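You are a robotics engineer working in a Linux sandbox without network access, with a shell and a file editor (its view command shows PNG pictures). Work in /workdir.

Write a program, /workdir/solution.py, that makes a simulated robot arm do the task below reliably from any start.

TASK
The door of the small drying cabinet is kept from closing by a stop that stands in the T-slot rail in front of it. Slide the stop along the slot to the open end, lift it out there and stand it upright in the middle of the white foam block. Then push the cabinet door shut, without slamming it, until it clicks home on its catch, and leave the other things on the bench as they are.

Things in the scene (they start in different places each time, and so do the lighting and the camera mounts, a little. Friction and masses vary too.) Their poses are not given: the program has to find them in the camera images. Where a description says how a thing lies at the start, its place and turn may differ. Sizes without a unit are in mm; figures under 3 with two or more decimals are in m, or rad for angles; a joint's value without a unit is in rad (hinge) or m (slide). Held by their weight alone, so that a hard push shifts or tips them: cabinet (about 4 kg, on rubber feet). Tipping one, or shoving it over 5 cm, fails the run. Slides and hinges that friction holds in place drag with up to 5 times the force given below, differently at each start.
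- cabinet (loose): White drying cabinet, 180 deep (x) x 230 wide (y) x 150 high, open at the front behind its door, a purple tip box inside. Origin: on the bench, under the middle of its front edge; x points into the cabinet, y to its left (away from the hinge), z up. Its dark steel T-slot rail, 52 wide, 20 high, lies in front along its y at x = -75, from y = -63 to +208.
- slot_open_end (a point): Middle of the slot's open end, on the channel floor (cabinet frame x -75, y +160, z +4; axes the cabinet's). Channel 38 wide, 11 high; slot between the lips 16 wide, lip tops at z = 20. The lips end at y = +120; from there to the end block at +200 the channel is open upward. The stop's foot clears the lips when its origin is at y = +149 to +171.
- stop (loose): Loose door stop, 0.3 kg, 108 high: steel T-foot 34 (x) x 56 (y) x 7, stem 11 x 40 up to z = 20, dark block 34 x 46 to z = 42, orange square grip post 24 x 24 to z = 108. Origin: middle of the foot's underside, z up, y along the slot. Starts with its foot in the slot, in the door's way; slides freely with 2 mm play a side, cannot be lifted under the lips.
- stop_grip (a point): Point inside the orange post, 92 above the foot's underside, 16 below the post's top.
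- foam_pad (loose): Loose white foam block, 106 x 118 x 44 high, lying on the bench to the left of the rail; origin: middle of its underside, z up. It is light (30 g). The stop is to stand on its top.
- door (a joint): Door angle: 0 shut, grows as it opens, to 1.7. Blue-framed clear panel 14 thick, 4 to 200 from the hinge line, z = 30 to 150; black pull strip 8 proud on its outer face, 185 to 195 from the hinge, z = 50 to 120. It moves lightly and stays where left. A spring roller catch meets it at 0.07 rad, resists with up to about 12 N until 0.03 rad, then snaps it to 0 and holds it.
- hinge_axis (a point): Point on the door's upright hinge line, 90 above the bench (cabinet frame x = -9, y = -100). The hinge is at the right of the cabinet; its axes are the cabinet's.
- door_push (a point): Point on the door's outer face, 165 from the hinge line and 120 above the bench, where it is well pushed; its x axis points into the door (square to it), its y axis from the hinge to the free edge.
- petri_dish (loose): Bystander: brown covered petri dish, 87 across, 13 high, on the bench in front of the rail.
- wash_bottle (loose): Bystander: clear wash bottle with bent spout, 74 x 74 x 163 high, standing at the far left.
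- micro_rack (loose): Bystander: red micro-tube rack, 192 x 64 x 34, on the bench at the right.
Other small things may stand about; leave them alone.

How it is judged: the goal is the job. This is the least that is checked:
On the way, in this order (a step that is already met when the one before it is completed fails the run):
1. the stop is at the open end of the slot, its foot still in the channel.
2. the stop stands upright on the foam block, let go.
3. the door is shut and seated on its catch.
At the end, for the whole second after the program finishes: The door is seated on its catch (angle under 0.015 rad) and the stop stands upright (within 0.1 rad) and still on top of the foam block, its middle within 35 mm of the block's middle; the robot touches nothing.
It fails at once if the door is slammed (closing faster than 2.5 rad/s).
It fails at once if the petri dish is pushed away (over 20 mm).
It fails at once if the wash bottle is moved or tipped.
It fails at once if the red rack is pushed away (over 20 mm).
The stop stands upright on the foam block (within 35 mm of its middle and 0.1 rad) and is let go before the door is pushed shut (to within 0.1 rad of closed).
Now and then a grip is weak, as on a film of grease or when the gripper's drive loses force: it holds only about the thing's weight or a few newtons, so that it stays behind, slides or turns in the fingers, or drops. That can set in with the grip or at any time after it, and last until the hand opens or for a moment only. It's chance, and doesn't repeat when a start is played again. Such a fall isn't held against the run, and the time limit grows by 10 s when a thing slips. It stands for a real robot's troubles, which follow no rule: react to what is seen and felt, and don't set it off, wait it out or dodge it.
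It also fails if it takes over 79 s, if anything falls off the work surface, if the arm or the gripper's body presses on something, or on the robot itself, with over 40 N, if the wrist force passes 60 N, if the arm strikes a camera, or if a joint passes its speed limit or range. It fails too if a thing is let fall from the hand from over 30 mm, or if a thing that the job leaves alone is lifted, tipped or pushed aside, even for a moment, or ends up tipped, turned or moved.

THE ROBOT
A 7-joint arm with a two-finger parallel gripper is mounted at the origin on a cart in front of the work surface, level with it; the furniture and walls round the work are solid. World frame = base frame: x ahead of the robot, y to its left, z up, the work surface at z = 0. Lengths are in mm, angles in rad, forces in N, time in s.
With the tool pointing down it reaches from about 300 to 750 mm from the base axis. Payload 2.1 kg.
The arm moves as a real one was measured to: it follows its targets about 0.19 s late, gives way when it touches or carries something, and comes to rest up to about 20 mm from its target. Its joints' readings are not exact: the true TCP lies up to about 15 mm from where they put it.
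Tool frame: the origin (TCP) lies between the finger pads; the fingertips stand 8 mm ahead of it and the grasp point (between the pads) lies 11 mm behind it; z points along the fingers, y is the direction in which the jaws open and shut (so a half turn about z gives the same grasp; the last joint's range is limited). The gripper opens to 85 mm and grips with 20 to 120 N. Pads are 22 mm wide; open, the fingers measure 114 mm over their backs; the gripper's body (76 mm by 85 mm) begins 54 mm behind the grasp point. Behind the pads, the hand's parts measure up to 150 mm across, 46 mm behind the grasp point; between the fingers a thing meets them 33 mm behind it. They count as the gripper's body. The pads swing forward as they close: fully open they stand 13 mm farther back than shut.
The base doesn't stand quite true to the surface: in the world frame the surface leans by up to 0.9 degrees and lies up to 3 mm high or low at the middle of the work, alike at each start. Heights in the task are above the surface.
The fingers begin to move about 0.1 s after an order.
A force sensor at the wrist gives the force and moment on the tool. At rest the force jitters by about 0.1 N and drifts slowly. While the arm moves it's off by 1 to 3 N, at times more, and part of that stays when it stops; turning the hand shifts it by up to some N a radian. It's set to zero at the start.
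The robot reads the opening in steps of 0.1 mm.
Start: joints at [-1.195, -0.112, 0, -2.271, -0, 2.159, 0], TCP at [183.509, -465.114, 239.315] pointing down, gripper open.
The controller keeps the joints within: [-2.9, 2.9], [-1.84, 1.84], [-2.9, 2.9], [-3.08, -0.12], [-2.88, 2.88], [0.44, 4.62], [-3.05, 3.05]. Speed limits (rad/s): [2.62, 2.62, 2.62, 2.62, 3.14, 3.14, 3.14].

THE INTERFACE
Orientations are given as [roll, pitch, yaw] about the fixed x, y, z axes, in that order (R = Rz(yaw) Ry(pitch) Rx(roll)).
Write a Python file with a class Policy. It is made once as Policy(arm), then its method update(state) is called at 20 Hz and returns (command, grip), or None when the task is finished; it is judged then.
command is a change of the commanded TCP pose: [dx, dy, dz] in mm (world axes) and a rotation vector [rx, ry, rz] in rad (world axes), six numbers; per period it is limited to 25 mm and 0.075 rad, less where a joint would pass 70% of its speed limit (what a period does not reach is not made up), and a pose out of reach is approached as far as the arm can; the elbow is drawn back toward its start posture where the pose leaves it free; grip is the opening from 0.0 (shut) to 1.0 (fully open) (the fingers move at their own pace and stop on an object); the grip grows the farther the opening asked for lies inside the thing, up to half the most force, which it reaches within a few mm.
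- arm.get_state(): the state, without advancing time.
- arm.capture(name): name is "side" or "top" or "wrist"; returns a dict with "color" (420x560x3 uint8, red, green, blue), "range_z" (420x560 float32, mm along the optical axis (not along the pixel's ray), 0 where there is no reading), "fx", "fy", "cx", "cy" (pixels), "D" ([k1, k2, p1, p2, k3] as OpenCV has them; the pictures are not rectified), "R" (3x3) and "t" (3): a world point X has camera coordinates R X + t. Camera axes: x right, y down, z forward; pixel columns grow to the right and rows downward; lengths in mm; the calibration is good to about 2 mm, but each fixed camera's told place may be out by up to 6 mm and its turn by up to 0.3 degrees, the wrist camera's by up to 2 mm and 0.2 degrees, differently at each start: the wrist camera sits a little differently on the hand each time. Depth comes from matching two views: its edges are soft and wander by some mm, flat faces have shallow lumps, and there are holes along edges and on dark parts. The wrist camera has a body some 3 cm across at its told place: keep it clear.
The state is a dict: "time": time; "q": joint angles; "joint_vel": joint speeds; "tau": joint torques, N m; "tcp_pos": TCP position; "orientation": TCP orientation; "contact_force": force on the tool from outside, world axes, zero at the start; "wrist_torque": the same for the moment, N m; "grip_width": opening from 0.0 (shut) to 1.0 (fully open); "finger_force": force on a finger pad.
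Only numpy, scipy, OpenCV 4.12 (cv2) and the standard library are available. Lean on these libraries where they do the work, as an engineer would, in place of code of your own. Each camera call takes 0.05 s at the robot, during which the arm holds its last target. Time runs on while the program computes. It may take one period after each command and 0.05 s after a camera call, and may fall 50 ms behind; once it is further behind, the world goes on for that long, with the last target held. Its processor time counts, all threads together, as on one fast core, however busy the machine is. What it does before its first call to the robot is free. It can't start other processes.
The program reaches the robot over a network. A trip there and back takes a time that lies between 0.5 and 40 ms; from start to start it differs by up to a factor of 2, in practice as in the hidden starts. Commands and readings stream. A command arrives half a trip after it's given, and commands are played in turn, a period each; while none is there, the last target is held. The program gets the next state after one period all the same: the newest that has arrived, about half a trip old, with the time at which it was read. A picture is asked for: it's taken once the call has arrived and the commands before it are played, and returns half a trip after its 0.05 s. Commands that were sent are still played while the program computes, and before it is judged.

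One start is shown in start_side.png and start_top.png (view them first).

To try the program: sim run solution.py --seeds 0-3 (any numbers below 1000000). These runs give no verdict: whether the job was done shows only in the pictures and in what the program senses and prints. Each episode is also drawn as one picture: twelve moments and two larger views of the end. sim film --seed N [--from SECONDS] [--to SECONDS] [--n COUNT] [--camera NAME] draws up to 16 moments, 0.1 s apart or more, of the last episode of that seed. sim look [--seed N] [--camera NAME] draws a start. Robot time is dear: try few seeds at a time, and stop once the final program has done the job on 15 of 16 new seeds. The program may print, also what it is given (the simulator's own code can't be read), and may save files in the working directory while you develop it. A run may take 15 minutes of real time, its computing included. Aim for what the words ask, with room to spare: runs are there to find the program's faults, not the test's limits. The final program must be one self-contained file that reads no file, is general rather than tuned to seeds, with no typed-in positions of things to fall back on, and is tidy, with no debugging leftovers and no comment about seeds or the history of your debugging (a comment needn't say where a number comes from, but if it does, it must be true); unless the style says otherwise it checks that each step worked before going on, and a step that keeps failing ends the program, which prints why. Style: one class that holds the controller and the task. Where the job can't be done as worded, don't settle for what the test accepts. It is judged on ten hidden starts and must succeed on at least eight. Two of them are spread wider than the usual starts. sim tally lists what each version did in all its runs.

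View /workdir/start_side.png

View /workdir/start_top.png

```bash
cd /workdir; ls -la; sim --help; sim run --help; sim look --help; sim film --help; python3 -c "import sys,numpy,scipy,cv2;print(sys.version,numpy.__version__,scipy.__version__,cv2.__version__)"; nproc; pip list 2>/dev/null
```

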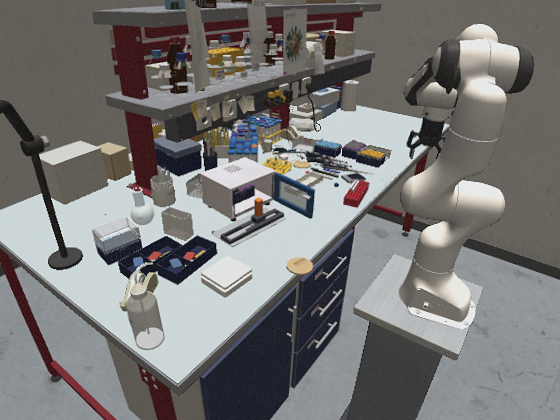

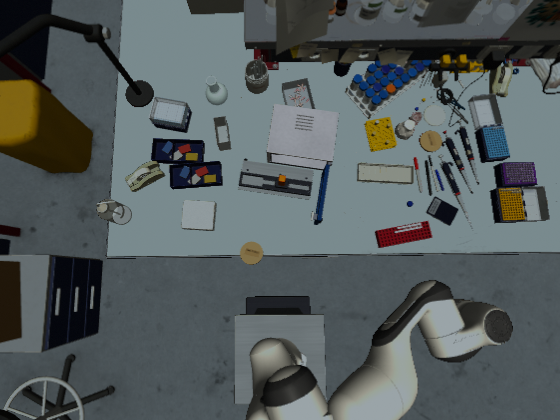

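```text
total 688
drwxr-xr-x  3 agent agent   4096 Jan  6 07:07 .
drwxr-xr-x 23 root  root    4096 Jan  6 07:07 ..
drwxr-xr-x  2 agent agent   4096 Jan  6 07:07 pics
-rw-r--r--  1 agent agent 410474 Jan  1  1970 start_side.png
-rw-r--r--  1 agent agent 277633 Jan  1  1970 start_top.png
usage: sim [-h] {run,look,film,tally} ...

positional arguments:
  {run,look,film,tally}

options:
  -h, --help            show this help message and exit
usage: sim run [-h] [--seeds SEEDS] [--film] program

positional arguments:
  program

options:
  -h, --help     show this help message and exit
  --seeds SEEDS
  --film
usage: sim look [-h] [--seed SEED] [--camera CAMERA]

options:
  -h, --help       show this help message and exit
  --seed SEED
  --camera CAMERA
usage: sim film [-h] [--seed SEED] [--from START] [--to STOP] [--n N]
                [--camera CAMERA]

options:
  -h, --help       show this help message and exit
  --seed SEED
  --from START
  --to STOP
  --n N
  --camera CAMERA
3.13.15 (main, Aug  5 2026, 12:25:43) [GCC 15.3.0] 2.3.5 1.16.1 4.12.0
4
```

```bash
cd /workdir; for s in 1 2 3; do sim look --seed $s --camera top; done; sim look --seed 1 --camera wrist; sim tally; ls pics; python3 -c "import matplotlib" ; python3 -c "import PIL"
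```

```bash
cd /workdir; mkdir -p data; cat > cap0.py <<'E'
import numpy as np, pickle, time, os
class Policy:
    def __init__(s, arm):
        s.arm=arm
    def update(s, st):
        d={n:s.arm.capture(n) for n in ('top','side','wrist')}
        d['st']=st
        k=len([f for f in os.listdir('/workdir/data') if f.startswith('c0_')])
        fn='/workdir/data/c0_%d.pkl'%(int(abs(d['top']['t'][0])*1e6)%1000000)
        pickle.dump(d,open(fn,'wb'))
        print(fn, st)
        for n in ('top','side','wrist'):
            print(n,{k:v for k,v in d[n].items() if k not in('color','range_z')})
        return None
E
time sim run cap0.py --seeds 0-1; ls data pics
```

```text
picture: /workdir/pics/look_1.png
picture: /workdir/pics/look_2.png
picture: /workdir/pics/look_3.png
picture: /workdir/pics/look_4.png
no runs yet
look_1.png
look_2.png
look_3.png
look_4.png
Traceback (most recent call last):
  File "<string>", line 1, in <module>
    import matplotlib
ModuleNotFoundError: No module named 'matplotlib'
```

```text
seed 0: ran (1.51 s)
  peaks (forces smoothed over 0.04 s; joint_speed as a share of its limit): {'wrist_N': 0.06, 'joint_speed': 0.0}
  printed:
    /workdir/data/c0_227622.pkl {'time': 0.0, 'q': array([-1.19502330e+00, -1.03377043e-01,  4.45058137e-05, -2.27172636e+00,
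           -1.46599899e-07,  2.15871513e+00,  4.39207392e-05]), 'joint_vel': array([-0.00236893, -0.00107621, -0.00180932, -0.00047966,  0.00062816,
            0.00426888,  0.00123588]), 'tau': array([ -0.06031313, -28.3196928 ,  -0.1178524 ,  23.60552406,
             0.65441824,   2.63311968,   0.03042799]), 'tcp_pos': array([ 183.03773446, -463.89201567,  234.74869804]), 'orientation': array([ 3.14158752,  0.00963418, -1.19502292]), 'contact_force': array([0., 0., 0.]), 'wrist_torque': array([-0.00155031, -0.0010028 , -0.00233191]), 'finger_force': 0.0, 'grip_width': 1.0002576112412178}
    top {'fx': 390.5414736287902, 'fy': 390.5414736287902, 'cx': 270.30036426241713, 'cy': 206.49452498448892, 'D': array([-0.00675483,  0.        ,  0.        ,  0.        ,  0.        ]), 'R': array([[ 0.00257588, -0.99994791,  0.00987671],
           [-0.98425035, -0.00428103, -0.17672841],
           [ 0.17676148, -0.00926593, -0.9842101 ]]), 't': array([  44.22762232,  557.71702783, 1350.94272451])}
    side {'fx': 393.2546657428777, 'fy': 393.2546657428777, 'cx': 271.8414334578383, 'cy': 213.7718834825921, 'D': array([-0.10028552,  0.        ,  0.        ,  0.        ,  0.        ]), 'R': array([[-0.81666601, -0.57697285, -0.01260776],
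           [-0.27983118,  0.41499942, -0.86571935],
           [ 0.50472877, -0.70347553, -0.50037091]]), 't': array([ 443.73698532,  221.72878981, 1138.21323626])}
    wrist {'fx': 384.56181248907643, 'fy': 384.56181248907643, 'cx': 288.020761983598, 'cy': 216.86991860172395, 'D': array([-0.08680968,  0.        ,  0.        ,  0.        ,  0.        ]), 'R': array([[ 9.30794781e-01,  3.65542068e-01,  2.68430374e-04],
           [ 3.49094202e-01, -8.89130224e-01,  2.95940338e-01],
           [ 1.08417313e-01, -2.75366015e-01, -9.55206388e-01]]), 't': array([   4.72004791, -512.71861084,  228.34691   ])}
seed 1: ran (1.51 s)
  peaks (forces smoothed over 0.04 s; joint_speed as a share of its limit): {'wrist_N': 0.06, 'joint_speed': 0.0}
  printed:
    /workdir/data/c0_541496.pkl {'time': 0.0, 'q': array([-1.19499513e+00, -1.03351225e-01,  5.21784937e-06, -2.27175440e+00,
            7.81156429e-06,  2.15878965e+00, -1.17627193e-05]), 'joint_vel': array([-0.00202897, -0.00021283,  0.00262612,  0.00153153,  0.00091998,
            0.00250422,  0.00190193]), 'tau': array([ -0.0541144 , -28.2735684 ,  -0.09567871,  23.66043002,
             0.69550528,   2.65083469,   0.0297058 ]), 'tcp_pos': array([ 183.03656981, -463.89894181,  234.72958671]), 'orientation': array([-3.14158662,  0.00961353, -1.19498251]), 'contact_force': array([0., 0., 0.]), 'wrist_torque': array([ 0.00230115, -0.00526493,  0.00155768]), 'finger_force': 0.0, 'grip_width': 1.0002576112412178}
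    top {'fx': 390.5414736287902, 'fy': 390.5414736287902, 'cx': 270.30036426241713, 'cy': 206.49452498448892, 'D': array([-0.00675483,  0.        ,  0.        ,  0.        ,  0.        ]), 'R': array([[-0.01913786, -0.99975537,  0.01108806],
           [-0.98800666,  0.01721109, -0.15344906],
           [ 0.15322069, -0.01389176, -0.98809435]]), 't': array([  38.54149673,  523.67930127, 1359.59238877])}
    side {'fx': 393.2546657428777, 'fy': 393.2546657428777, 'cx': 271.8414334578383, 'cy': 213.7718834825921, 'D': array([-0.10028552,  0.        ,  0.        ,  0.        ,  0.        ]), 'R': array([[-0.82653644, -0.5628561 , -0.00552439],
           [-0.28766869,  0.43082768, -0.8553562 ],
           [ 0.48382252, -0.70539388, -0.51801085]]), 't': array([ 440.69740479,  220.01101713, 1157.67755162])}
    wrist {'fx': 384.56181248907643, 'fy': 384.56181248907643, 'cx': 288.020761983598, 'cy': 216.86991860172395, 'D': array([-0.08680968,  0.        ,  0.        ,  0.        ,  0.        ]), 'R': array([[ 9.30794788e-01,  3.65542050e-01,  2.68412462e-04],
           [ 3.49094186e-01, -8.89130217e-01,  2.95940376e-01],
           [ 1.08417306e-01, -2.75366059e-01, -9.55206376e-01]]), 't': array([   4.7205089 , -512.71789212,  228.34425942])}
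2 run
data:
c0_227622.pkl
c0_541496.pkl

pics:
look_1.png
look_2.png
look_3.png
look_4.png

real	0m7.435s
user	0m0.031s
sys	0m0.020s
```

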